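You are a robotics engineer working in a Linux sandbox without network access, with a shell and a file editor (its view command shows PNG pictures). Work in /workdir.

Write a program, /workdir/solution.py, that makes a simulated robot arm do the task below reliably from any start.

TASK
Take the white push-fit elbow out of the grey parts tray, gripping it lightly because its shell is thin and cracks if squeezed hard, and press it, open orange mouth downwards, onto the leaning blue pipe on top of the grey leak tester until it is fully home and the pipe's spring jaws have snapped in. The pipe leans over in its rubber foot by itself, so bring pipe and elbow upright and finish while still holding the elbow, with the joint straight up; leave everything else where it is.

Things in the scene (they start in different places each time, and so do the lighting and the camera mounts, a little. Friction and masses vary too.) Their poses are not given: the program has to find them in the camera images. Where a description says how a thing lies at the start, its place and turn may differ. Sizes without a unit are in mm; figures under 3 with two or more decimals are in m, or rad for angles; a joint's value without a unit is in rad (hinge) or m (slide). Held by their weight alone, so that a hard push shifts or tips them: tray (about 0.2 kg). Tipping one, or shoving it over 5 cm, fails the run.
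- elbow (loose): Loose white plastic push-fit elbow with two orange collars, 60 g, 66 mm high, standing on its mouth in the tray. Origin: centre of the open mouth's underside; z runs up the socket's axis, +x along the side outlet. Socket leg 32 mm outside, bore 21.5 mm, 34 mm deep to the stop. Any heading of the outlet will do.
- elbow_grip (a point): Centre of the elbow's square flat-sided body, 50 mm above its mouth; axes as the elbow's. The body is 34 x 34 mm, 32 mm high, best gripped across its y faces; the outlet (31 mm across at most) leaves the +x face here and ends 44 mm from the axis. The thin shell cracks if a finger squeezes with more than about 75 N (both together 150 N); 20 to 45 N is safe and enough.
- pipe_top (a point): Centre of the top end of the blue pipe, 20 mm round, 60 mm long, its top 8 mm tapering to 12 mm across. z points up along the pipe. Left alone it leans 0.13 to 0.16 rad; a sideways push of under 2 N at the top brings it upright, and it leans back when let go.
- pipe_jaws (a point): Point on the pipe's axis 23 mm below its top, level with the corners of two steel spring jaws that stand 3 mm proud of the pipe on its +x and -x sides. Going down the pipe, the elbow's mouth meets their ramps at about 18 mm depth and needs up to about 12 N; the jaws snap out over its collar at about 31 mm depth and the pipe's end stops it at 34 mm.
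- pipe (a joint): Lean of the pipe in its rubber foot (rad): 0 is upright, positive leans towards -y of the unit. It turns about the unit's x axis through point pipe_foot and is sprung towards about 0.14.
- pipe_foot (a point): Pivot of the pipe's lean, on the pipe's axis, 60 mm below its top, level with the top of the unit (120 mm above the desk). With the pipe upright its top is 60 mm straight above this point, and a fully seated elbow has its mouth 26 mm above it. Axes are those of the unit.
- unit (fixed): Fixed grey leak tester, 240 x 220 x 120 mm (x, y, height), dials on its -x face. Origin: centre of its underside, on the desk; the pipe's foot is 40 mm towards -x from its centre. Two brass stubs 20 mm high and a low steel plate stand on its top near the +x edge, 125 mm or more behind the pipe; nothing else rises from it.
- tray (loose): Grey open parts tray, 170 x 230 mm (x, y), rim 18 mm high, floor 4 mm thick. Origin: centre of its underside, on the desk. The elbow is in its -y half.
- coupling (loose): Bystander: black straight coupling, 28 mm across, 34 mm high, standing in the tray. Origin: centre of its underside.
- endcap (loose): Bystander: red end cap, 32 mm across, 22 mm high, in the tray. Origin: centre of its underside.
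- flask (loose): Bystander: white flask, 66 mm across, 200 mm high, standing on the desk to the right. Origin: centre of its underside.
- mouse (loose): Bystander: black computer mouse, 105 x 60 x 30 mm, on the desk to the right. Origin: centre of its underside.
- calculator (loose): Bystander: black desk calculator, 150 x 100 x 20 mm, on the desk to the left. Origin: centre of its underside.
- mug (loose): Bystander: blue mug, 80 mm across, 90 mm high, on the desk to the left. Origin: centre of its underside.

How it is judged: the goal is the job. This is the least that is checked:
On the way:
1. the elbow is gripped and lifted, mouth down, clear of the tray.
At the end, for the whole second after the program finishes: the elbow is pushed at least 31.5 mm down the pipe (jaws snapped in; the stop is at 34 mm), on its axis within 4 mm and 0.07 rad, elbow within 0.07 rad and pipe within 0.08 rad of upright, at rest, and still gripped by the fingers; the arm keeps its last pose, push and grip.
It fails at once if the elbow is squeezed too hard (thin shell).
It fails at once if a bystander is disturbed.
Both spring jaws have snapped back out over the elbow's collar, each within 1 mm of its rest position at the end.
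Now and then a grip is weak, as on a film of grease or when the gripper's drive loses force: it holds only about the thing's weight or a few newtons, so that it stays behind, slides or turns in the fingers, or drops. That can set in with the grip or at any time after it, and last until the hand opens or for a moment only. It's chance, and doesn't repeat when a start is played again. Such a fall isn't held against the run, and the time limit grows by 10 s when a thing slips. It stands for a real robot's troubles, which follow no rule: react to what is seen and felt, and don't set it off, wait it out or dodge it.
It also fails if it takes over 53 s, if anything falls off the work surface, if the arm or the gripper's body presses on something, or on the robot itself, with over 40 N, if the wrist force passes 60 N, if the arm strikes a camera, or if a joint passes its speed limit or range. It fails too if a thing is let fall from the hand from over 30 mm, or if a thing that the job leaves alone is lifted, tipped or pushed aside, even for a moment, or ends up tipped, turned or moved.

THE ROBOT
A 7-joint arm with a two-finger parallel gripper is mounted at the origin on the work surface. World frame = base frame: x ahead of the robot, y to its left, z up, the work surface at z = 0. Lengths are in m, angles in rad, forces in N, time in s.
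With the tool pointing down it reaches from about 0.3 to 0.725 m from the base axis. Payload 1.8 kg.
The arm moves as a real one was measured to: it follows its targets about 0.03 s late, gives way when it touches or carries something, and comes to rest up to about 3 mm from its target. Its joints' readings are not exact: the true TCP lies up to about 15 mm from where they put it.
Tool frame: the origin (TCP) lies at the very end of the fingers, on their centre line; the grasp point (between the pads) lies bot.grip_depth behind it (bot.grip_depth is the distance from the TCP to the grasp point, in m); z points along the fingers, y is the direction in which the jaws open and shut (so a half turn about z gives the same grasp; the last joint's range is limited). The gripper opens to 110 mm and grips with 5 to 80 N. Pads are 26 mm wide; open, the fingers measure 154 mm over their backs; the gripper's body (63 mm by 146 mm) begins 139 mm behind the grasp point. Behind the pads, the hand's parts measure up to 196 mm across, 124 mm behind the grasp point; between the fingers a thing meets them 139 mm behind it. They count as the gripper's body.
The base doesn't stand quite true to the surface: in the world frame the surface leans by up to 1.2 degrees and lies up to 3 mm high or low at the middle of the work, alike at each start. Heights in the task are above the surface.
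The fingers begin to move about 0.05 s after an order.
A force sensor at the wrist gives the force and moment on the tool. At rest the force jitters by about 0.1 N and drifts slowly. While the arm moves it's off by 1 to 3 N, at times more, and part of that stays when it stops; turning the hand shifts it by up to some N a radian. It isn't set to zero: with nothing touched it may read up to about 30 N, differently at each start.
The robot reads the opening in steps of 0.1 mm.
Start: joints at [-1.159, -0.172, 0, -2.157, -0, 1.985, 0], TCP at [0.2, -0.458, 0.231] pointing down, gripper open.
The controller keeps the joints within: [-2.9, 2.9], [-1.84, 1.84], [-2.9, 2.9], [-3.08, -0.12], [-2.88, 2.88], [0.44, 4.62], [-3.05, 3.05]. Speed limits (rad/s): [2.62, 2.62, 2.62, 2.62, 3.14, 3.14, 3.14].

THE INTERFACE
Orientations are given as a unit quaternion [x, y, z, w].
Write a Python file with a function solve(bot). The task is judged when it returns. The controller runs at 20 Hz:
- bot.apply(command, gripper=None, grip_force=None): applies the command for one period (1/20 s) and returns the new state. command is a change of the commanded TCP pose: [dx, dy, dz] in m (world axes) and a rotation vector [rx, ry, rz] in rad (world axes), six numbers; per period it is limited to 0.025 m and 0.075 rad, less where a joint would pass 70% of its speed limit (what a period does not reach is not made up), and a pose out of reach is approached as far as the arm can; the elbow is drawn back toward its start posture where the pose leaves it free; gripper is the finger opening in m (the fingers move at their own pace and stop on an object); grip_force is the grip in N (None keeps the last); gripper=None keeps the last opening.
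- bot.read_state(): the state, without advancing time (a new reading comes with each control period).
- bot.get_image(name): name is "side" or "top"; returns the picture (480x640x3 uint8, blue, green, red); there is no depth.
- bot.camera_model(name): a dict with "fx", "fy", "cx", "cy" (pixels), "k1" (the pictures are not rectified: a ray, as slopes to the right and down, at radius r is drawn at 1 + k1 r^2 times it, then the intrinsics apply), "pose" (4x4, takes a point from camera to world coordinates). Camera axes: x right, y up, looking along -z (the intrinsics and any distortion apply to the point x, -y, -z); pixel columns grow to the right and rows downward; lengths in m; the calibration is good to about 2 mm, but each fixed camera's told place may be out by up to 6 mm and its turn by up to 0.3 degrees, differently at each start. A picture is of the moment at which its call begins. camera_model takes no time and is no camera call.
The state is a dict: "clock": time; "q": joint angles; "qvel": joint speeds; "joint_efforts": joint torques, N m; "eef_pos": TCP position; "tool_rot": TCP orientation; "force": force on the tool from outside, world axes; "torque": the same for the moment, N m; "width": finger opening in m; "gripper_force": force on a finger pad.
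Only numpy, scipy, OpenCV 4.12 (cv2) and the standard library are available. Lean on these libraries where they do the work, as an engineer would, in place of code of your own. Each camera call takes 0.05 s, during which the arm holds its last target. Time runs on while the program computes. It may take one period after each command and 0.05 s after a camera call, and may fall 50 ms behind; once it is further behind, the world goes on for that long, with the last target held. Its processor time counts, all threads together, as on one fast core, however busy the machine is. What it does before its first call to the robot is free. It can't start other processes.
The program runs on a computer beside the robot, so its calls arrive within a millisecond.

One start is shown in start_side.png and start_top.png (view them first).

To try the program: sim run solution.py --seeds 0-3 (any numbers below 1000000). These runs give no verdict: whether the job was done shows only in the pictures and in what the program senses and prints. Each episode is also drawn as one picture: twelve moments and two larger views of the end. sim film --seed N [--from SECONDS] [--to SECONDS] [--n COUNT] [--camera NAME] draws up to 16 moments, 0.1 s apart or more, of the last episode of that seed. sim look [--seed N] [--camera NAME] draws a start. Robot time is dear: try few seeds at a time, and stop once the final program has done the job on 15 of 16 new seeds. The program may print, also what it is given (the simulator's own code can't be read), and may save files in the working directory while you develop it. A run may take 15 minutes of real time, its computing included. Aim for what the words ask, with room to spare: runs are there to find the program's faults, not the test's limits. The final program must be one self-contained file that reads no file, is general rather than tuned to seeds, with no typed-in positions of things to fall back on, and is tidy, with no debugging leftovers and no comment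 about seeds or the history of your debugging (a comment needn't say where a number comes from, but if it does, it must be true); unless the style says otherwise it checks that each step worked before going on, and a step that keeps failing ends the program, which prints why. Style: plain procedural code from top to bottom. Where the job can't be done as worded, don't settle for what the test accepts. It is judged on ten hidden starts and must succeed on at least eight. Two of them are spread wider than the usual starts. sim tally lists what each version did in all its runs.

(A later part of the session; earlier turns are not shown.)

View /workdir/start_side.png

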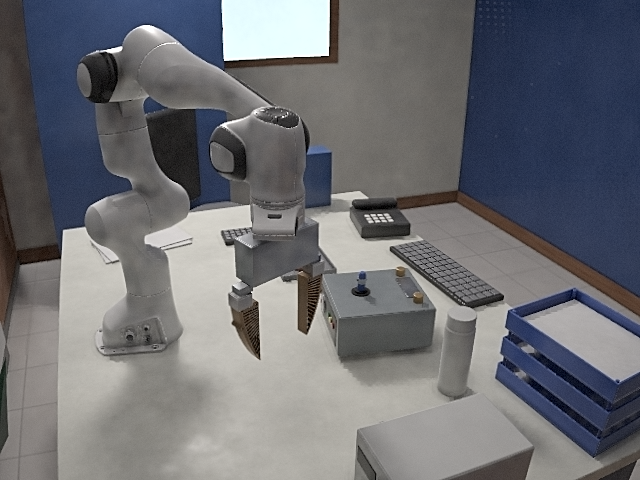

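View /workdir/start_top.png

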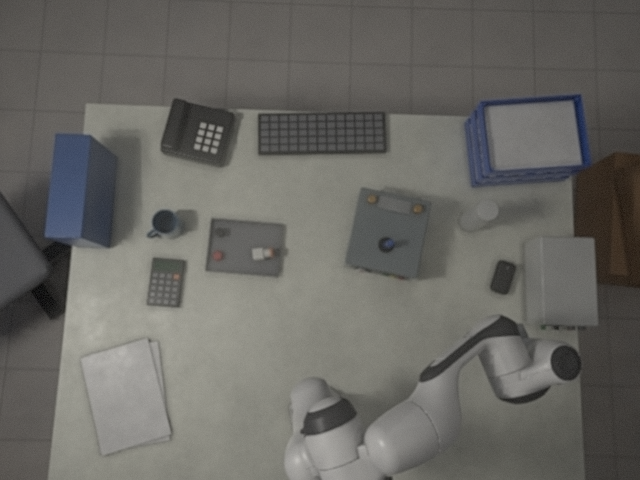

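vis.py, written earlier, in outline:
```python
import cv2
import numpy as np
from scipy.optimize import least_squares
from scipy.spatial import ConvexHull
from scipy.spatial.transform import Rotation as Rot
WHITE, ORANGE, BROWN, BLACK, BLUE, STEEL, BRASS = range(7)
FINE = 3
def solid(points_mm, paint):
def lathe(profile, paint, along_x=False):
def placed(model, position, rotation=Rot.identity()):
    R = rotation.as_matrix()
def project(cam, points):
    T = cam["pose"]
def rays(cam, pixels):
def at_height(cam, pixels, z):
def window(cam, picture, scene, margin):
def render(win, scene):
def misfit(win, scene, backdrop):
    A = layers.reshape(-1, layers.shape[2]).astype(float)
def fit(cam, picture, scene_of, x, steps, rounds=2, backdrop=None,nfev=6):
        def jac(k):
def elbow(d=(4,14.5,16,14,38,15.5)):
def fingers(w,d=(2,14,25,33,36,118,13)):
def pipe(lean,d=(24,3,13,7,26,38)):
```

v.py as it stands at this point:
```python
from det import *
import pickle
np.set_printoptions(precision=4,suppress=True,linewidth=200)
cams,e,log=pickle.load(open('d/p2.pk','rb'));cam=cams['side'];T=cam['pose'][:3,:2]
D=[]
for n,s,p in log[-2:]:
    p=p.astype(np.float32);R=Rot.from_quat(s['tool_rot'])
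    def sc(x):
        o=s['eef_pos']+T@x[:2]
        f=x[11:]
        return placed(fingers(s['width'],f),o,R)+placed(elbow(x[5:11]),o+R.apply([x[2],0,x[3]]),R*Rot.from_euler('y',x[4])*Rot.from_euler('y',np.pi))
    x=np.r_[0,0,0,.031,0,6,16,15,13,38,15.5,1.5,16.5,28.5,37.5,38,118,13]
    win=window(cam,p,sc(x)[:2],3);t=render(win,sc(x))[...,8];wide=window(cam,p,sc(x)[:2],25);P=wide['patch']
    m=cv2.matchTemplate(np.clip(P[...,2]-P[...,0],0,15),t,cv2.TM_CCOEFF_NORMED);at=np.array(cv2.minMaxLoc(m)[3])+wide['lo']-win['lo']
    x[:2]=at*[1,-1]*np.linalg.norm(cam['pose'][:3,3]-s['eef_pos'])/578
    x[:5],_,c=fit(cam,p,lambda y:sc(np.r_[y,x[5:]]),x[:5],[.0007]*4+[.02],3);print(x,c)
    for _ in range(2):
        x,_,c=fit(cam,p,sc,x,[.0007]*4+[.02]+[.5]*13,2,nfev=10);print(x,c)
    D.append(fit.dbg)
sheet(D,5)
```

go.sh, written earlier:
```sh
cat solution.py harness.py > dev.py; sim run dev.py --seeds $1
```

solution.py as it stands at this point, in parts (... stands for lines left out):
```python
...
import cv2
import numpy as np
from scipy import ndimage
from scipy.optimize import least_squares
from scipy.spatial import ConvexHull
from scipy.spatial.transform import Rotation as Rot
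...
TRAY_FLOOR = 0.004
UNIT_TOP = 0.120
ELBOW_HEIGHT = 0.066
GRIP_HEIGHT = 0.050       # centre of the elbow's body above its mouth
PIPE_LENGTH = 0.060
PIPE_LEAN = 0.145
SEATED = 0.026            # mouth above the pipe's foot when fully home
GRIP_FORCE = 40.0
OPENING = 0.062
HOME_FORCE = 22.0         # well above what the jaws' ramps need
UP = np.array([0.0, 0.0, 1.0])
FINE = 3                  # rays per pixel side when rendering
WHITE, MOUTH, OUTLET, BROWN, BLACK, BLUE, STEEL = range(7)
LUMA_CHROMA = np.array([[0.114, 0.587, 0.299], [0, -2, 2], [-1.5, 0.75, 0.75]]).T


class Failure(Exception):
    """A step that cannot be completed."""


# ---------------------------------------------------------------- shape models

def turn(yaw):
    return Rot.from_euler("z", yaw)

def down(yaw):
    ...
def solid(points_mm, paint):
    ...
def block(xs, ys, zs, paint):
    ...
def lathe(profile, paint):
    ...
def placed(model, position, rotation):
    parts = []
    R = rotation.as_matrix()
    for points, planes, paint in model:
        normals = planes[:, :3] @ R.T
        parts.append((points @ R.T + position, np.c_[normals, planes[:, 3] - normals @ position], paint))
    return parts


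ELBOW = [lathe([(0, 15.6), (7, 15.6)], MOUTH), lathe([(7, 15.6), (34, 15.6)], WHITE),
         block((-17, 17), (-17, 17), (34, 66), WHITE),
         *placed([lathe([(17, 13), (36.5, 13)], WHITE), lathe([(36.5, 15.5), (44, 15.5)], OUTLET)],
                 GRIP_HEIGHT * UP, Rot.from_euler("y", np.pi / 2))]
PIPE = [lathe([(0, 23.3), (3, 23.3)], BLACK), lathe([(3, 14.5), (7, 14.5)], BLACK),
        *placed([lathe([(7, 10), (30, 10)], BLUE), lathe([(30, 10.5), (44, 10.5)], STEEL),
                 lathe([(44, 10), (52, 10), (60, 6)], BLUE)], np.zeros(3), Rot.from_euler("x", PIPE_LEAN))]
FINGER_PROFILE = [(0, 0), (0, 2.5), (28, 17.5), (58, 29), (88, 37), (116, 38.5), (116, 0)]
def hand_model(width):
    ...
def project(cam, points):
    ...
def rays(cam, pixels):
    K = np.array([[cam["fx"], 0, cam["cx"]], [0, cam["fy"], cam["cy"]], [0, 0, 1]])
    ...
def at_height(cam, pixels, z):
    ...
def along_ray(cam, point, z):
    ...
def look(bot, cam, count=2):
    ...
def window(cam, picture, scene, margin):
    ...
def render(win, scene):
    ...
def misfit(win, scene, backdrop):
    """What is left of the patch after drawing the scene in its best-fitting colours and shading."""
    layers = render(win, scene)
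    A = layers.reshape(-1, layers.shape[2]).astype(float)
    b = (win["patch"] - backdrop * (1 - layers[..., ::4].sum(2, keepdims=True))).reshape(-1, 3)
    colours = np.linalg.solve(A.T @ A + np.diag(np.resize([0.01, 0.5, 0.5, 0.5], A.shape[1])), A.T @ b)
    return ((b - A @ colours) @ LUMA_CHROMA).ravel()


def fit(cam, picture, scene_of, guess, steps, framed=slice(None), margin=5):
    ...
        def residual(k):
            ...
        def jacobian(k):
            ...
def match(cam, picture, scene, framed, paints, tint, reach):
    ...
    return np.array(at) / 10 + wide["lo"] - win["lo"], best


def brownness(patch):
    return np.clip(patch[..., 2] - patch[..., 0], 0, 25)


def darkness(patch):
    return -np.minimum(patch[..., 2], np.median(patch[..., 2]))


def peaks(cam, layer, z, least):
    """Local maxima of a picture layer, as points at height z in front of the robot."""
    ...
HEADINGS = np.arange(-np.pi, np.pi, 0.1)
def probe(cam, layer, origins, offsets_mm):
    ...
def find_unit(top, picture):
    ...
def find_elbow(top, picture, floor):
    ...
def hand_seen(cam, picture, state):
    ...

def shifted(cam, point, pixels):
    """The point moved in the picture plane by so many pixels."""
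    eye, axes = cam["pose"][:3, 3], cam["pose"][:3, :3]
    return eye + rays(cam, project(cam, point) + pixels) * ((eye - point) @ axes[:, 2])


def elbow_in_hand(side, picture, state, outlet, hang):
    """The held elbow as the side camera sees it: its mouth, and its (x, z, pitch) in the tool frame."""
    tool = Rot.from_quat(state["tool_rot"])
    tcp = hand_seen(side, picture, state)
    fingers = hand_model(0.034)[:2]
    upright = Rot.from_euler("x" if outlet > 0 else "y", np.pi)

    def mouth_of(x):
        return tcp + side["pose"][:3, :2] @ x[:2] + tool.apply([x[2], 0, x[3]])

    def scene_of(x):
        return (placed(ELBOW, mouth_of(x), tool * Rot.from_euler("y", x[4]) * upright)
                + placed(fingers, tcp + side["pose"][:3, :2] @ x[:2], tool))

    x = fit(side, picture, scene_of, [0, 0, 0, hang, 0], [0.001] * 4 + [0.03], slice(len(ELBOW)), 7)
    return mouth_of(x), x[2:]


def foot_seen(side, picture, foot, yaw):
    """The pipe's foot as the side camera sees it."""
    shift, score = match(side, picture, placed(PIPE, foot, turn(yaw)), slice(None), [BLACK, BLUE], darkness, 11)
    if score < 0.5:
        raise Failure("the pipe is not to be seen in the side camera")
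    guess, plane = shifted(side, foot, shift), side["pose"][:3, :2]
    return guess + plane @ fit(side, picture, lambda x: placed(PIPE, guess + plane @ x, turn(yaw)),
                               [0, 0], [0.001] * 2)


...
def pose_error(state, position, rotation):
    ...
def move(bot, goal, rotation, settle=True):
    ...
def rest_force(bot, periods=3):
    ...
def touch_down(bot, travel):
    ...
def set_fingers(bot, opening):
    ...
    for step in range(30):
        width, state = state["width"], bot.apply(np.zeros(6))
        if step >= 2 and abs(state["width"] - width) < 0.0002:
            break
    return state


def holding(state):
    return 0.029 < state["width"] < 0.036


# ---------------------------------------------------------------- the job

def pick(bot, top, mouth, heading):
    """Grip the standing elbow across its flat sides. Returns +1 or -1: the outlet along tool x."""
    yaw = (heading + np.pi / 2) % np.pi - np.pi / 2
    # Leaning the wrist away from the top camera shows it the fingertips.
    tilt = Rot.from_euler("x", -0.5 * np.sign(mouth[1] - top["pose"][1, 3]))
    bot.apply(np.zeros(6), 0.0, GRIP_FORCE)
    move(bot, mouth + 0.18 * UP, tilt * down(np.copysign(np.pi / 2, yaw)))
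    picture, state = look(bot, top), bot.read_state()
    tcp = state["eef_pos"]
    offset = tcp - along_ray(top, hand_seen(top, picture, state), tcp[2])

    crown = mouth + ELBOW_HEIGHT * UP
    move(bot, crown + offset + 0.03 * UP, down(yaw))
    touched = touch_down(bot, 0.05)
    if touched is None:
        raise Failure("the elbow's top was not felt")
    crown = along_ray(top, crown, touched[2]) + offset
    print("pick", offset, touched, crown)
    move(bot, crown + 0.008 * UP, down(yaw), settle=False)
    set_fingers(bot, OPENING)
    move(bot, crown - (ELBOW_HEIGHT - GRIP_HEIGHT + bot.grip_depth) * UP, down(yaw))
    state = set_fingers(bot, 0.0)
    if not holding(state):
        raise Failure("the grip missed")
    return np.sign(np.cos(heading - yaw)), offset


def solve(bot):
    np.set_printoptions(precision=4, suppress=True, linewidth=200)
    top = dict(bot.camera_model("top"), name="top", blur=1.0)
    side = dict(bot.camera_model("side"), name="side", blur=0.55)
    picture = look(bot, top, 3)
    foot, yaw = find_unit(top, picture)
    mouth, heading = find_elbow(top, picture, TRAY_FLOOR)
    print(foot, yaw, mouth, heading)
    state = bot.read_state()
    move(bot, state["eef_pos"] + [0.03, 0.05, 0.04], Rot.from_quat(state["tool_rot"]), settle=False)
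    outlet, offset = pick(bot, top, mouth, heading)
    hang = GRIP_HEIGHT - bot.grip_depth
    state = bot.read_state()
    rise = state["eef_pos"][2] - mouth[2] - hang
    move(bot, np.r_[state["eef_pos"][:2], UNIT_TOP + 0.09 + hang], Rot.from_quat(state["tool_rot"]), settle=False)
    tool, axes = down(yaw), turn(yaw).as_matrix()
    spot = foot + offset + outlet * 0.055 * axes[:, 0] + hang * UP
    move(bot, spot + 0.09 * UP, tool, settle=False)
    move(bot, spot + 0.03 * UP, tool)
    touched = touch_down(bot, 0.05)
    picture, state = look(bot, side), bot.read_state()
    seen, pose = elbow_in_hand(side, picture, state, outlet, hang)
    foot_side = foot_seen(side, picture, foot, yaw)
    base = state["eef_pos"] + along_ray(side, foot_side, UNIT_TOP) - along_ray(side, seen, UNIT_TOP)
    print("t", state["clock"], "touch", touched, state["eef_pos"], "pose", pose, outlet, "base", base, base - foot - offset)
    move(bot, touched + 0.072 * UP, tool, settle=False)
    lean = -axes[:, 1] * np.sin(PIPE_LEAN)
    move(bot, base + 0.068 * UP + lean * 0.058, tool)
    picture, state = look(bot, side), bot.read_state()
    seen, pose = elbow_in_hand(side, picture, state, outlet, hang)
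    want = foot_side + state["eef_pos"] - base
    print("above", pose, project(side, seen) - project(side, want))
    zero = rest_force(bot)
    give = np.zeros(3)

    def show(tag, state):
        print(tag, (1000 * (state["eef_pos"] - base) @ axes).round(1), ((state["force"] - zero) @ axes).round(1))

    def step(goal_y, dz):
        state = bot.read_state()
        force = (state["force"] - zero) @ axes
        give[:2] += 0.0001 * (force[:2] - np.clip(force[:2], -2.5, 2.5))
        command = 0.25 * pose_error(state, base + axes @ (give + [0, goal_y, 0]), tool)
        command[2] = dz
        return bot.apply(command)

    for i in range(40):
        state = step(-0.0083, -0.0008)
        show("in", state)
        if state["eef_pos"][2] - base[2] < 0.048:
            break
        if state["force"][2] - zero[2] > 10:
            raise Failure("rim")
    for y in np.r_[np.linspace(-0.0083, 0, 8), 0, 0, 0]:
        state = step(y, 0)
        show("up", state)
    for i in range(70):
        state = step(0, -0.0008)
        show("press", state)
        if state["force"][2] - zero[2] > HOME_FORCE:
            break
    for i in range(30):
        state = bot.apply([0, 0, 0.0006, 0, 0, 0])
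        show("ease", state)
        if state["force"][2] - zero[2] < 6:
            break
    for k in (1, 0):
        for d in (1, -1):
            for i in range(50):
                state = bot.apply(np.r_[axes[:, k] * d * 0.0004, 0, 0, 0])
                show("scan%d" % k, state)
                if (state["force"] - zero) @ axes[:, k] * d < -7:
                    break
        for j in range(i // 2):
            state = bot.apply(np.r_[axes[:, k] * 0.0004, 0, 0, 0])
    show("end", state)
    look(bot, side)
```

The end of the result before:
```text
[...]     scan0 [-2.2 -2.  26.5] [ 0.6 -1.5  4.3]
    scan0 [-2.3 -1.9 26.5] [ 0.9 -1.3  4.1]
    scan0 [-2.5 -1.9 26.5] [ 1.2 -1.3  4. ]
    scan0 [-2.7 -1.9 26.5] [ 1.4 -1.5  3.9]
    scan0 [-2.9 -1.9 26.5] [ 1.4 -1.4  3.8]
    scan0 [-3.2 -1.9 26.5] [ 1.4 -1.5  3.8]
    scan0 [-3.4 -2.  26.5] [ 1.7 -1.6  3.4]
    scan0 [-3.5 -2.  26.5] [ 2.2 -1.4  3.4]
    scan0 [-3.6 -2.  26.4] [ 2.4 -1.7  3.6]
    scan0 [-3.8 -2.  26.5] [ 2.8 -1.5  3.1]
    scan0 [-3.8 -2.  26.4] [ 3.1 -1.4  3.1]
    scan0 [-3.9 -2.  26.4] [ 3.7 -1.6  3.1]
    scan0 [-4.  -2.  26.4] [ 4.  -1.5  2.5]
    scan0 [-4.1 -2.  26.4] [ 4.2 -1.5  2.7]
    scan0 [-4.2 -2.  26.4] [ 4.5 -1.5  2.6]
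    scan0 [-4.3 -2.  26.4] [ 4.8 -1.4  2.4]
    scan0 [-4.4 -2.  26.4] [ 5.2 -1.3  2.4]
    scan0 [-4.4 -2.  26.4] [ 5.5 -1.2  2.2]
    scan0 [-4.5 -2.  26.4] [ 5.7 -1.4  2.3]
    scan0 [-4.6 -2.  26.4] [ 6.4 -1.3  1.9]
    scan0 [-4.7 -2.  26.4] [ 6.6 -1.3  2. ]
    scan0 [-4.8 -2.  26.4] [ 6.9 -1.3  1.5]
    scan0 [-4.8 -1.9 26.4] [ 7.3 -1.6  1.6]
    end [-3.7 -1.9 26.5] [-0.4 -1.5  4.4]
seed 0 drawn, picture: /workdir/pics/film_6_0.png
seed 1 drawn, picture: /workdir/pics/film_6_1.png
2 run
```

```bash
cd /workdir; cat > an.py <<'E'
import solution as S, pickle, numpy as np, cv2
from solution import *
from vis import sheet
np.set_printoptions(precision=4,suppress=True,linewidth=200)
D=[]
_fit=S.fit
def fit2(cam,picture,scene_of,guess,steps,framed=slice(None),margin=5,*a,**k):
    x=_fit(cam,picture,scene_of,guess,steps,framed,margin,*a,**k)
    sc=scene_of(x);win=window(cam,picture,sc[framed],margin)
    cover=render(win,sc)[...,::4].sum(2)
    hole=cv2.dilate(np.uint8(cover>.15),cv2.getStructuringElement(cv2.MORPH_ELLIPSE,(5,5)))
    b=cv2.inpaint(np.uint8(win['patch']),hole,2,cv2.INPAINT_NS)
    r=(misfit(win,sc,b).reshape(-1,3)@np.linalg.inv(LUMA_CHROMA)).reshape(win['patch'].shape)
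    D.append(np.hstack([win['patch'],win['patch']-r])*1.3);return x
S.fit=fit2
def load(n):
    cams,log,fr=pickle.load(open(f'd/r{n}.pk','rb'))
    C={k:dict(cams[k],name=k,blur=b) for k,b in(('top',1.0),('side',.55))}
    G=[]
    for f in fr:
        if G and G[-1][-1][0]==f[0] and f[1]['clock']-G[-1][-1][1]['clock']<.08: G[-1].append(f)
        else: G.append([f])
    class B:
        def __init__(s,g): s.g=list(g)
        def get_image(s,n): return s.g.pop()[2]
    return C,log,[(g[0][0],g[-1][1],look(B(g),C[g[0][0]],len(g))) for g in G]
E
cat > v.py <<'E'
from an import *
C,log,P=load('054039')
for s in log[-50::4]: print(s['eef_pos'],s['qvel'])
C,log,P=load('192784')
foot,yaw=S.find_unit(C['top'],P[0][2]);S.find_elbow(C['top'],P[0][2],.004)
for n,s,p in P[2:]:
    print(hand_seen(C[n],p,s)-s['eef_pos'],S.elbow_in_hand(C[n],p,s,-1,.031))
print(S.foot_seen(C[n],P[2][2],foot,yaw))
sheet(D,8)
E
python3 v.py
```

View /workdir/z0.png

```text
[0.5217 0.2031 0.1873] [ 0.3992  0.2422 -0.2123  0.3322 -0.0963 -0.0763 -0.3238]
[0.5298 0.2197 0.1858] [ 0.2962  0.1313 -0.2342  0.2005 -0.008  -0.0127 -0.2411]
[0.5345 0.2268 0.1845] [ 0.228   0.0162 -0.2275  0.0587  0.0391  0.0002 -0.0929]
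[0.5344 0.2285 0.1841] [ 0.1639 -0.0365 -0.2294 -0.0032  0.0862  0.0579 -0.0735]
[0.5339 0.2284 0.1845] [ 0.1825 -0.0418 -0.2019 -0.0438  0.0743  0.0413 -0.0231]
[0.5337 0.2287 0.1837] [ 0.1394 -0.0153 -0.196  -0.0001  0.0679  0.0335 -0.0551]
[0.5341 0.2283 0.1842] [ 0.1555 -0.0197 -0.1679 -0.0055  0.0582  0.0153 -0.0252]
[0.5335 0.2289 0.1839] [ 0.1204 -0.0095 -0.1646 -0.0061  0.0548  0.0304 -0.0409]
[0.5342 0.2282 0.184 ] [ 0.1262 -0.0145 -0.141  -0.0042  0.0477  0.0113 -0.0258]
[0.5334 0.229  0.1841] [ 0.1072 -0.0053 -0.1359 -0.0043  0.0442  0.0203 -0.029 ]
[0.5342 0.2281 0.1839] [ 0.0988 -0.0075 -0.1178 -0.0021  0.0403  0.0134 -0.0266]
[0.5334 0.229  0.1841] [ 0.0969 -0.0052 -0.1121 -0.0039  0.0364  0.0115 -0.0196]
[0.5341 0.2282 0.1839] [ 0.0773 -0.0021 -0.1006 -0.0017  0.0343  0.0162 -0.0274]
[ 0.0003 -0.0061 -0.0107] (array([0.4357, 0.171 , 0.1112]), array([-0.005 ,  0.0366, -0.0323]))
[ 0.0013 -0.0054 -0.0086] (array([0.4856, 0.1899, 0.1801]), array([-0.0033,  0.0326, -0.0132]))
[ 0.002  -0.0067 -0.0103] (array([0.4798, 0.1953, 0.1369]), array([-0.0048,  0.0352, -0.0698]))
[0.484  0.1993 0.1114]
```

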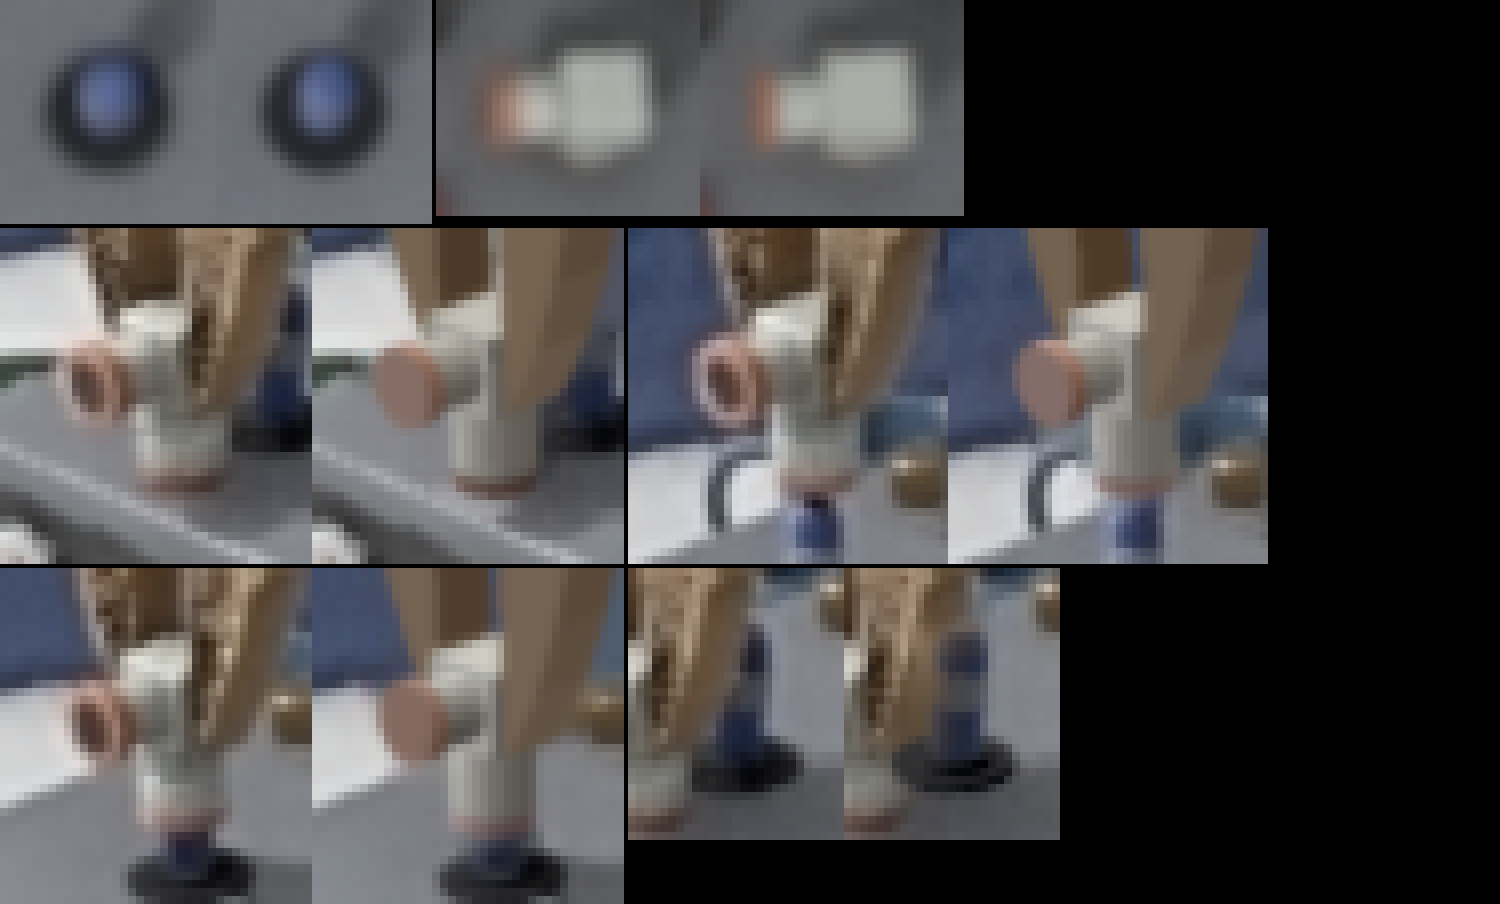

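```bash
cd /workdir; python3 - <<'E'
s=open('solution.py').read()
s=s.replace('''class Failure(Exception):
    """A step that cannot be completed."""
''','''class Failure(Exception):
    """A step that did not work."""
''')
s=s.replace("lathe([(36.5, 15.5), (44, 15.5)], OUTLET)],","lathe([(36.5, 15.5), (44, 15.5)], OUTLET),\n                  lathe([(43, 10), (44.1, 10)], BLACK)],")
s=s.replace('''    return ((b - A @ colours) @ LUMA_CHROMA).ravel()
''','''    left = ((b - A @ colours) @ LUMA_CHROMA).reshape(backdrop.shape)
    left[..., 1:] = cv2.GaussianBlur(left[..., 1:], (0, 0), 1.0)   # the cameras record colour coarsely
    return left.ravel()
''')
s=s.replace('''def darkness(''','''def orangeness(patch):
    return np.clip(patch[..., 2] - 2 * patch[..., 1] + patch[..., 0], 0, 20)


def darkness(''')
a=s.index("def elbow_in_hand"); b=s.index("def foot_seen")
s=s[:a]+'''def elbow_in_hand(bot, side, outlet):
    """The held elbow's mouth as the side camera sees it, and its (x, z, pitch) in the tool frame."""
    picture, state = look(bot, side), bot.read_state()
    tool = Rot.from_quat(state["tool_rot"])
    tcp = hand_seen(side, picture, state)
    fingers = hand_model(0.034)[:2]
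    upright = Rot.from_euler("x" if outlet > 0 else "y", np.pi)

    def mouth_of(x):
        return tcp + side["pose"][:3, :2] @ x[:2] + tool.apply([x[2], 0, x[3]])

    def scene_of(x):
        return (placed(ELBOW, mouth_of(x), tool * Rot.from_euler("y", x[4]) * upright)
                + placed(fingers, tcp + side["pose"][:3, :2] @ x[:2], tool))

    # The two collars give a first guess even if the elbow has slid or swung.
    guesses = []
    for pitch in np.arange(-4, 5) * 0.2:
        x = np.array([0, 0, GRIP_HEIGHT * np.sin(pitch), GRIP_HEIGHT * np.cos(pitch) - bot.grip_depth, pitch])
        shift, score = match(side, picture, scene_of(x), slice(len(ELBOW)), [MOUTH, OUTLET], orangeness, 10)
        per_metre = (project(side, tcp + tool.apply([[0.01, 0, 0], [0, 0, 0.01]])) - project(side, tcp)) / 0.01
        x[2:4] += np.linalg.solve(per_metre.T, shift)
        guesses.append((score - 0.05 * abs(pitch), x))
    score, guess = max(guesses, key=lambda g: g[0])
    if score < 0.3:
        raise Failure("the elbow is not to be seen in the hand")
    x = fit(side, picture, scene_of, guess, [0.001] * 4 + [0.03], slice(len(ELBOW)), 7)
    print("   inhand", round(state["clock"], 1), round(score, 2), guess[2:], x[2:])
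    return mouth_of(x), x[2:]


'''+s[b:]
a=s.index("def move(")
s=s[:a]+'''def holding(state):
    return 0.028 < state["width"] < 0.037


def move(bot, goal, rotation, settle=True, carrying=False):
    """A smooth straight move, corrected on the way by the measured pose."""
    state = bot.read_state()
    start, start_rotation = state["eef_pos"], Rot.from_quat(state["tool_rot"])
    way = pose_error(state, goal, rotation)
    length, angle = np.linalg.norm(way[:3]), np.linalg.norm(way[3:])
    steps = int(max(length * 95, angle * 23, np.sqrt(length) * 45, 4))
    share = np.r_[0, (1 - np.cos(np.linspace(0, np.pi, steps + 1))) / 2]
    for before, now, after in zip(share, share[1:], share[2:]):
        due = way * before
        lag = pose_error(state, start + due[:3], Rot.from_rotvec(due[3:]) * start_rotation)
        state = bot.apply((after - now) * way + GAIN * lag)
        if carrying and not holding(state):
            raise Failure("the elbow has left the fingers")
    for step in range(40):
        error = pose_error(state, goal, rotation)
        miss = np.linalg.norm(error[:3]) + 0.1 * np.linalg.norm(error[3:])
        if not settle and miss < 0.004:
            return
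        last, state = state["eef_pos"], bot.apply(GAIN * error)
        if miss < 0.0008 + 0.0001 * step and np.linalg.norm(state["eef_pos"] - last) < 0.0004:
            return
    raise Failure("the arm cannot reach %s" % np.round(goal, 3))


def move_up_to(bot, height, carrying=False):
    state = bot.read_state()
    goal = np.r_[state["eef_pos"][:2], max(height, state["eef_pos"][2])]
    move(bot, goal, Rot.from_quat(state["tool_rot"]), False, carrying)


def rest_force(bot):
    return np.mean([bot.apply(np.zeros(6))["force"] for _ in range(4)][1:], 0)


def touch_down(bot, travel):
    """Lower the hand until it feels something. Returns the TCP there, or None if nothing is met."""
    zero = rest_force(bot)
    state = bot.read_state()
    start, rotation = state["eef_pos"], Rot.from_quat(state["tool_rot"])
    for _ in range(int(travel / CREEP)):
        command = GAIN * pose_error(state, start, rotation)
        command[2] = -CREEP
        state = bot.apply(command)
        if state["force"][2] - zero[2] > 4.5:
            return state["eef_pos"]
    return None


def set_fingers(bot, opening):
    """Move the fingers and wait until they have stopped."""
    state = bot.apply(np.zeros(6), opening, GRIP_FORCE)
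    for step in range(30):
        width, state = state["width"], bot.apply(np.zeros(6))
        if step >= 2 and abs(state["width"] - width) < 0.0002:
            break
    return state


def felt(bot, joint):
    """The outside force in the unit's axes."""
    return (bot.read_state()["force"] - joint["zero"]) @ joint["axes"]


def mouth_height(bot, joint):
    return bot.read_state()["eef_pos"][2] - joint["base"][2]


def guided_step(bot, joint, lean, drop):
    """One period on the pipe: hold the mouth at the given y, yielding to side forces, and go down by drop."""
    push = felt(bot, joint)[:2]
    joint["base"] += joint["axes"][:, :2] @ (0.0001 * (push - np.clip(push, [-2, -4], [2, 2.5])))
    command = GAIN * pose_error(bot.read_state(), joint["base"] + lean * joint["axes"][:, 1], joint["tool"])
    command[2] = -drop
    if not holding(bot.apply(command)):
        raise Failure("the elbow has left the fingers")


# ---------------------------------------------------------------- the steps of the job

def pick(bot, top, mouth, heading):
    """Grip the standing elbow across its flat sides.

    Returns the outlet's side along tool x (+1 or -1) and the arm's offset from the top camera's view.
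    """
    yaw = (heading + np.pi / 2) % np.pi - np.pi / 2
    # Leaning the wrist away from the top camera shows it the fingertips.
    tilt = Rot.from_euler("x", -0.5 * np.sign(mouth[1] - top["pose"][1, 3]))
    bot.apply(np.zeros(6), 0.0, GRIP_FORCE)
    move(bot, np.r_[mouth[:2], max(mouth[2] + 0.12, 0.2)], tilt * down(np.copysign(np.pi / 2, yaw)))
    picture, state = look(bot, top), bot.read_state()
    tcp = state["eef_pos"]
    offset = tcp - along_ray(top, hand_seen(top, picture, state), tcp[2])

    crown = mouth + ELBOW_HEIGHT * UP
    move(bot, crown + offset + 0.028 * UP, down(yaw))
    touched = touch_down(bot, 0.055)
    if touched is None:
        raise Failure("the elbow's top was not felt")
    crown = along_ray(top, crown, touched[2]) + offset
    print("   pick", offset, touched, round(state["clock"], 1))
    move(bot, crown + 0.008 * UP, down(yaw), settle=False)
    set_fingers(bot, OPENING)
    move(bot, crown - (ELBOW_HEIGHT - GRIP_HEIGHT + bot.grip_depth) * UP, down(yaw))
    if not holding(set_fingers(bot, 0.0)):
        raise Failure("the fingers did not close on the elbow's body")
    return np.sign(np.cos(heading - yaw)), offset


def sits_true(bot, pose):
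    x, z, pitch = pose
    return abs(x) < 0.012 and abs(z - GRIP_HEIGHT + bot.grip_depth) < 0.011 and abs(pitch) < 0.14


def take_bearings(bot, side, foot, yaw, outlet, offset):
    """Carry the elbow to the tester and touch its top with the mouth, beside the pipe.

    With mouth and foot on one plane the side camera gives the way from one to the other.
    Returns what is known of the joint; "base" is the TCP that would put the mouth at the pipe's foot.
    """
    axes, tool = turn(yaw).as_matrix(), down(yaw)
    spot = foot + offset + outlet * 0.058 * axes[:, 0] + (GRIP_HEIGHT - bot.grip_depth) * UP
    joint = {"axes": axes, "tool": tool, "outlet": outlet, "spot": spot}
    move_up_to(bot, spot[2] + CLEAR, carrying=True)
    move(bot, spot + CLEAR * UP, tool, settle=False, carrying=True)
    joint["foot"] = foot_seen(side, look(bot, side), foot, yaw)
    move(bot, spot + 0.04 * UP, tool, carrying=True)
    check_grip(bot, side, joint)
    move(bot, spot + 0.022 * UP, tool, carrying=True)
    if touch_down(bot, 0.044) is None:
        raise Failure("the elbow slid in the fingers against the tester's top")
    mouth = check_grip(bot, side, joint)
    way = along_ray(side, joint["foot"], UNIT_TOP) - along_ray(side, mouth, UNIT_TOP)
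    joint["base"] = bot.read_state()["eef_pos"] + way
    print("   base", joint["base"], joint["base"] - foot - offset, "outlet", outlet)
    return joint


def check_grip(bot, side, joint):
    """The mouth in the side camera. An elbow that has slipped is stood on the tester to be gripped anew."""
    mouth, pose = elbow_in_hand(bot, side, joint["outlet"])
    if sits_true(bot, pose):
        return mouth
    tool = joint["tool"] * Rot.from_euler("y", -pose[2])
    spot = joint["spot"] - (GRIP_HEIGHT - bot.grip_depth) * UP - tool.apply([pose[0], 0, pose[1]])
    move(bot, np.r_[spot[:2], max(bot.read_state()["eef_pos"][2], spot[2] + 0.022)], tool, carrying=True)
    move(bot, spot + 0.022 * UP, tool, carrying=True)
    touch_down(bot, 0.04)
    raise Failure("the elbow slipped in the fingers")


def enter(bot, side, joint):
    """Lower the mouth over the leaning pipe's tip, then draw the pipe upright with it."""
    tip = -0.057 * np.sin(PIPE_LEAN)
    above = (PIPE_LENGTH + 0.008) * UP + tip * joint["axes"][:, 1]
    # The side camera is least sure of distance, so further tries lie along its line of sight.
    sight = (joint["foot"] - side["pose"][:3, 3]) * [1, 1, 0]
    sight /= np.linalg.norm(sight)
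    base = joint["base"]
    for along in (0, -0.005, 0.005, -0.010, 0.010):
        joint["base"] = base + along * sight
        move_up_to(bot, base[2] + above[2] + 0.003, carrying=True)
        move(bot, joint["base"] + above, joint["tool"], carrying=True)
        mouth = check_grip(bot, side, joint)
        print("   above", project(side, mouth) - project(side, joint["foot"] + bot.read_state()["eef_pos"] - base))
        joint["zero"] = rest_force(bot)
        for _ in range(50):
            guided_step(bot, joint, tip, CREEP)
            if felt(bot, joint)[2] > 7 or mouth_height(bot, joint) < PIPE_LENGTH - 0.012:
                break
        print("   enter", along, mouth_height(bot, joint), felt(bot, joint))
        if mouth_height(bot, joint) < PIPE_LENGTH - 0.009:
            for lean in np.r_[np.linspace(tip, 0, 7), 0, 0, 0]:
                guided_step(bot, joint, lean, 0)
            return
    raise Failure("the mouth does not find the pipe's tip")


def press(bot, joint):
    """Push until a hard stop, then ease off. False if the hand goes on past the stop: the grip is sliding."""
    stopped = False
    for _ in range(90):
        guided_step(bot, joint, 0, CREEP if felt(bot, joint)[2] < 12 else 1.5 * CREEP)
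        stopped = felt(bot, joint)[2] > HOME_FORCE
        if stopped or mouth_height(bot, joint) < SEATED - 0.005:
            break
    print("   press", stopped, mouth_height(bot, joint), felt(bot, joint))
    for _ in range(30):
        excess = felt(bot, joint)[2] - REST_FORCE
        if excess < 1:
            break
        guided_step(bot, joint, 0, -min(0.00015 * excess + 0.0002, 0.0015))
    return stopped


def centre(bot, joint):
    """Find the middle of the joint's play along the lean, which is upright, by feeling for both its ends."""
    across = joint["axes"][:, 1]
    ends = []
    for way in (1, -1):
        for _ in range(40):
            if way * (felt(bot, joint)[1] + PIPE_SPRING) < -4.5:
                break
            bot.apply(np.r_[way * CREEP * across, 0, 0, 0])
        else:
            return False
        ends.append((bot.read_state()["eef_pos"] - joint["base"]) @ across)
    print("   ends", np.array(ends))
    joint["base"] += np.mean(ends) * across
    for _ in range(25):
        error = (joint["base"] - bot.read_state()["eef_pos"]) @ across
        if error < 0.0005:
            break
        bot.apply(np.r_[CREEP * across, 0, 0, 0])
    return True


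def seen_height(bot, side, joint):
    """Height of the mouth above the pipe's foot, for an elbow that is on the pipe."""
    mouth, _ = elbow_in_hand(bot, side, joint["outlet"])
    eye = side["pose"][:3, 3]
    reach = np.linalg.norm((joint["foot"] - eye)[:2]) / np.linalg.norm((mouth - eye)[:2])
    return (eye + reach * (mouth - eye) - joint["foot"])[2]


def seat(bot, side, joint):
    """Press the elbow home and upright, gripping it anew on the pipe if it slides or sticks."""
    for _ in range(ATTEMPTS):
        if press(bot, joint) and centre(bot, joint) and press(bot, joint):
            height = seen_height(bot, side, joint)
            print("   final", bot.read_state()["eef_pos"], height, felt(bot, joint), bot.read_state()["gripper_force"])
            if abs(height - SEATED) < 0.004 and bot.read_state()["gripper_force"] > 0.5 * GRIP_FORCE:
                return
        print("the elbow is not home yet: gripping it anew on the pipe")
        height = np.clip(seen_height(bot, side, joint), SEATED, PIPE_LENGTH - 0.015)
        set_fingers(bot, OPENING)
        move(bot, joint["base"] + height * UP, joint["tool"])
        joint["zero"] = rest_force(bot)
        if not holding(set_fingers(bot, 0.0)):
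            raise Failure("the fingers did not close on the elbow's body")
    raise Failure("the elbow does not go home on the pipe")


def solve(bot):
    np.set_printoptions(precision=4, suppress=True, linewidth=200)
    top = dict(bot.camera_model("top"), name="top", blur=1.0)
    side = dict(bot.camera_model("side"), name="side", blur=0.55)
    picture = look(bot, top, 3)
    foot, yaw = find_unit(top, picture)
    mouth, heading = find_elbow(top, picture, TRAY_FLOOR)
    print("  ", foot, round(yaw, 2), mouth, round(heading, 2))
    move_up_to(bot, 0.27)
    try:
        outlet, offset = pick(bot, top, mouth, heading)
        joint = take_bearings(bot, side, foot, yaw, outlet, offset)
        base = joint["base"].copy()
        enter(bot, side, joint)
        seat(bot, side, joint)
        sight = (joint["foot"] - side["pose"][:3, 3]) * [1, 1, 0]
        sight /= np.linalg.norm(sight)
        e = bot.read_state()["eef_pos"] - base
        print("   ERR along %.1f across %.1f z %.1f outlet %d" % (1000 * e @ sight, 1000 * np.cross(e, sight)[2], 1000 * e[2], outlet))
    except Failure as why:
        print("FAIL", why)
        set_fingers(bot, OPENING)
        move_up_to(bot, 0.3)
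        move(bot, np.array([0.28, -0.3, 0.3]), down(0))
        look(bot, top)
        look(bot, side)
'''
s=s.replace('''UP = np.array''','''REST_FORCE = 4.0
PIPE_SPRING = 1.5         # side force with which the upright pipe tries to lean
CLEAR = 0.095             # mouth above the tester's top while carried
CREEP = 0.0008            # step per period when feeling for contact
GAIN = 0.18               # share of the pose error corrected per period
ATTEMPTS = 3
UP = np.array''',1)
open('solution.py','w').write(s)
E
sh go.sh 0,2,3,4,5,6
```

```text
seed 0: ran (29.99 s, 1.19 s of it while the program computed)
  peaks (forces smoothed over 0.04 s; joint_speed as a share of its limit): {'wrist_N': 21.74, 'joint_speed': 0.3}
  printed:
    LOG d/r054039.pk
       [ 0.5173 -0.2066  0.12  ] -0.39 [0.5335 0.2285 0.004 ] 0.58
       pick [-0.0043  0.0073 -0.    ] [0.5293 0.2361 0.0753] 5.0
       inhand 15.6 0.86 [0.0012 0.0275 0.    ] [ 0.0011  0.0321 -0.0077]
       inhand 17.8 0.85 [-0.0005  0.0269  0.    ] [ 0.0012  0.0316 -0.0072]
       base [ 0.5165 -0.2033  0.1615] [ 0.0035 -0.004   0.0415] outlet 1.0
       inhand 20.0 0.64 [0.0001 0.0242 0.    ] [ 0.0013  0.0313 -0.0116]
       above [ 0.3629 -0.8663]
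       enter 0 0.04735366420841597 [-0.1683  0.4675  0.239 ]
       press True 0.02375112339403465 [-3.9337 -1.0051 22.2548]
       ends [ 0.0051 -0.0036]
       press True 0.023616539266234998 [-1.9972 -1.2306 23.1681]
       inhand 28.5 0.67 [0.    0.027 0.   ] [0.0012 0.0314 0.0056]
       final [ 0.5149 -0.202   0.1858] 0.02672816665214163 [ 2.6215 -1.0585  4.5718] 39.99078669318799
       ERR along 0.4 across -2.0 z 24.3 outlet 1
seed 2: ran (30.95 s, 1.25 s of it while the program computed)
  peaks (forces smoothed over 0.04 s; joint_speed as a share of its limit): {'wrist_N': 22.08, 'joint_speed': 0.76}
  printed:
    LOG d/r529116.pk
       [ 0.4907 -0.208   0.12  ] -0.32 [0.5693 0.2539 0.004 ] 2.86
       pick [-0.0061  0.0081 -0.    ] [0.5636 0.2626 0.0759] 6.3
       inhand 16.8 0.89 [-0.0004  0.025   0.    ] [0.0016 0.032  0.0295]
       inhand 19.3 0.89 [0.0004 0.0263 0.    ] [0.0013 0.0323 0.0232]
       base [ 0.4862 -0.2048  0.1584] [ 0.0016 -0.005   0.0384] outlet -1.0
       inhand 21.4 0.71 [-0.0002  0.0273  0.    ] [0.0011 0.0331 0.0285]
       above [0.1157 0.4912]
       enter 0 0.047502117320102094 [-0.1366  0.1112  0.329 ]
       press True 0.026495093405501935 [-4.2951 -0.8955 23.4239]
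       ends [ 0.0041 -0.0038]
       press True 0.026411645908720388 [-2.0007 -0.9532 23.2061]
       inhand 29.4 0.78 [0.0002 0.0292 0.    ] [0.0009 0.0324 0.0193]
       final [ 0.4851 -0.2041  0.1855] 0.02680493806290654 [ 2.3174 -1.2666  4.5665] 39.98502211792584
       ERR along 0.1 across -1.3 z 27.1 outlet -1
seed 3: ran (28.75 s, 1.2 s of it while the program computed)
  peaks (forces smoothed over 0.04 s; joint_speed as a share of its limit): {'wrist_N': 21.88, 'joint_speed': 0.48}
  printed:
    LOG d/r503422.pk
       [0.4582 0.2039 0.12  ] 0.07 [ 0.5587 -0.2206  0.004 ] 1.08
       pick [0.0047 0.002  0.    ] [ 0.5631 -0.22    0.0803] 4.5
       inhand 14.4 0.43 [0.0006 0.028  0.    ] [ 0.0045  0.0358 -0.0035]
       inhand 17.0 0.38 [-0.0003  0.0307  0.    ] [ 0.0056  0.0379 -0.0128]
       base [0.4554 0.2156 0.1567] [-0.0075  0.0097  0.0367] outlet 1.0
       inhand 18.9 0.47 [0.0064 0.0331 0.    ] [0.0078 0.0371 0.034 ]
       above [ 1.4104 -0.6565]
       enter 0 0.046897342850852675 [-2.4366 -0.1221  0.8141]
       press True 0.0234948636542007 [-3.1195 -2.0882 22.4329]
       ends [ 0.0038 -0.0043]
       press True 0.02340257812507701 [-2.0306 -2.5021 22.6582]
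       inhand 27.2 0.55 [0.0052 0.0323 0.    ] [0.0064 0.0344 0.0016]
       final [0.4516 0.2154 0.1807] 0.026231377253685156 [ 1.4422 -1.5893  4.3302] 39.96257261051824
       ERR along -1.6 across -3.4 z 24.0 outlet 1
seed 4: ran (21.8 s, 0.6 s of it while the program computed)
  peaks (forces smoothed over 0.04 s; joint_speed as a share of its limit): {'wrist_N': 8.9, 'joint_speed': 0.74}
  printed:
    LOG d/r107640.pk
       [ 0.531  -0.1961  0.12  ] -0.34 [0.5899 0.0706 0.004 ] 2.3
       pick [0.0097 0.0089 0.    ] [0.6    0.0792 0.0779] 4.7
       inhand 14.2 0.63 [-0.0115  0.0222 -0.2   ] [-0.0134  0.0296 -0.2397]
    FAIL the elbow slipped in the fingers
seed 5: ran (28.38 s, 0.98 s of it while the program computed)
  peaks (forces smoothed over 0.04 s; joint_speed as a share of its limit): {'wrist_N': 22.48, 'joint_speed': 0.35}
  printed:
    LOG d/r321028.pk
       [0.4542 0.2147 0.12  ] -0.17 [ 0.589  -0.2895  0.004 ] -3.14
       pick [ 0.0115 -0.0057  0.    ] [ 0.6007 -0.2962  0.0824] 3.4
       inhand 14.0 0.47 [-0.0151  0.0256 -0.2   ] [-0.0049  0.0327 -0.0531]
       inhand 16.7 0.65 [-0.0032  0.0281  0.    ] [-0.0036  0.0314 -0.0373]
       base [0.4597 0.2199 0.1544] [-0.0059  0.011   0.0344] outlet -1.0
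       inhand 18.6 0.49 [-0.0042  0.0303  0.    ] [-0.0028  0.0319 -0.0219]
       above [0.6022 0.2009]
       enter 0 0.04767753040757028 [-5.0518  0.0396  1.257 ]
       press True 0.026136355318875093 [-2.3384 -1.7908 23.02  ]
       ends [ 0.0045 -0.0034]
       press True 0.026061581403140827 [-0.9493 -2.5725 23.3193]
       inhand 26.9 0.54 [-0.0035  0.0271  0.    ] [-0.0022  0.0324 -0.0045]
       final [0.4547 0.2214 0.1811] 0.02674381425557973 [ 2.3317 -1.0343  4.4248] 39.43079706062818
       ERR along -0.4 across -5.2 z 26.7 outlet -1
seed 6: ran (31.56 s, 1.66 s of it while the program computed)
  peaks (forces smoothed over 0.04 s; joint_speed as a share of its limit): {'wrist_N': 21.65, 'joint_speed': 0.7}
  printed:
    LOG d/r361926.pk
       [ 0.5023 -0.2185  0.12  ] -0.1 [0.5007 0.2658 0.004 ] -0.18
       pick [ 0.0024  0.01   -0.    ] [0.5032 0.2763 0.066 ] 5.6
       inhand 16.7 0.8 [-0.0063  0.024   0.    ] [-0.0007  0.0344  0.0056]
       inhand 19.0 0.78 [-0.0034  0.0287  0.    ] [-0.0008  0.0358 -0.003 ]
       base [ 0.5059 -0.2112  0.1622] [ 0.0011 -0.0027  0.0422] outlet 1.0
       inhand 21.2 0.67 [-0.0036  0.0275  0.    ] [-0.0006  0.0354  0.0077]
       above [-0.4137 -0.0622]
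       enter 0 0.04759987179402905 [0.263  0.3279 0.4499]
       press True 0.023691279548525318 [-2.2571 -0.1848 23.2054]
       ends [ 0.0055 -0.003 ]
       press True 0.023692283167903616 [-1.7913 -1.0912 22.7851]
       inhand 29.7 0.64 [-0.0033  0.0321  0.    ] [-0.0004  0.0396  0.0079]
       final [ 0.5064 -0.2098  0.1865] 0.024655326740394168 [ 2.3288 -1.6877  4.4951] 39.999905582517385
       ERR along 1.5 across -0.2 z 24.3 outlet 1
seed 0 drawn, picture: /workdir/pics/film_12_0.png
seed 2 drawn, picture: /workdir/pics/film_12_2.png
seed 3 drawn, picture: /workdir/pics/film_12_3.png
seed 4 drawn, picture: /workdir/pics/film_12_4.png
seed 5 drawn, picture: /workdir/pics/film_12_5.png
seed 6 drawn, picture: /workdir/pics/film_12_6.png
6 run
```

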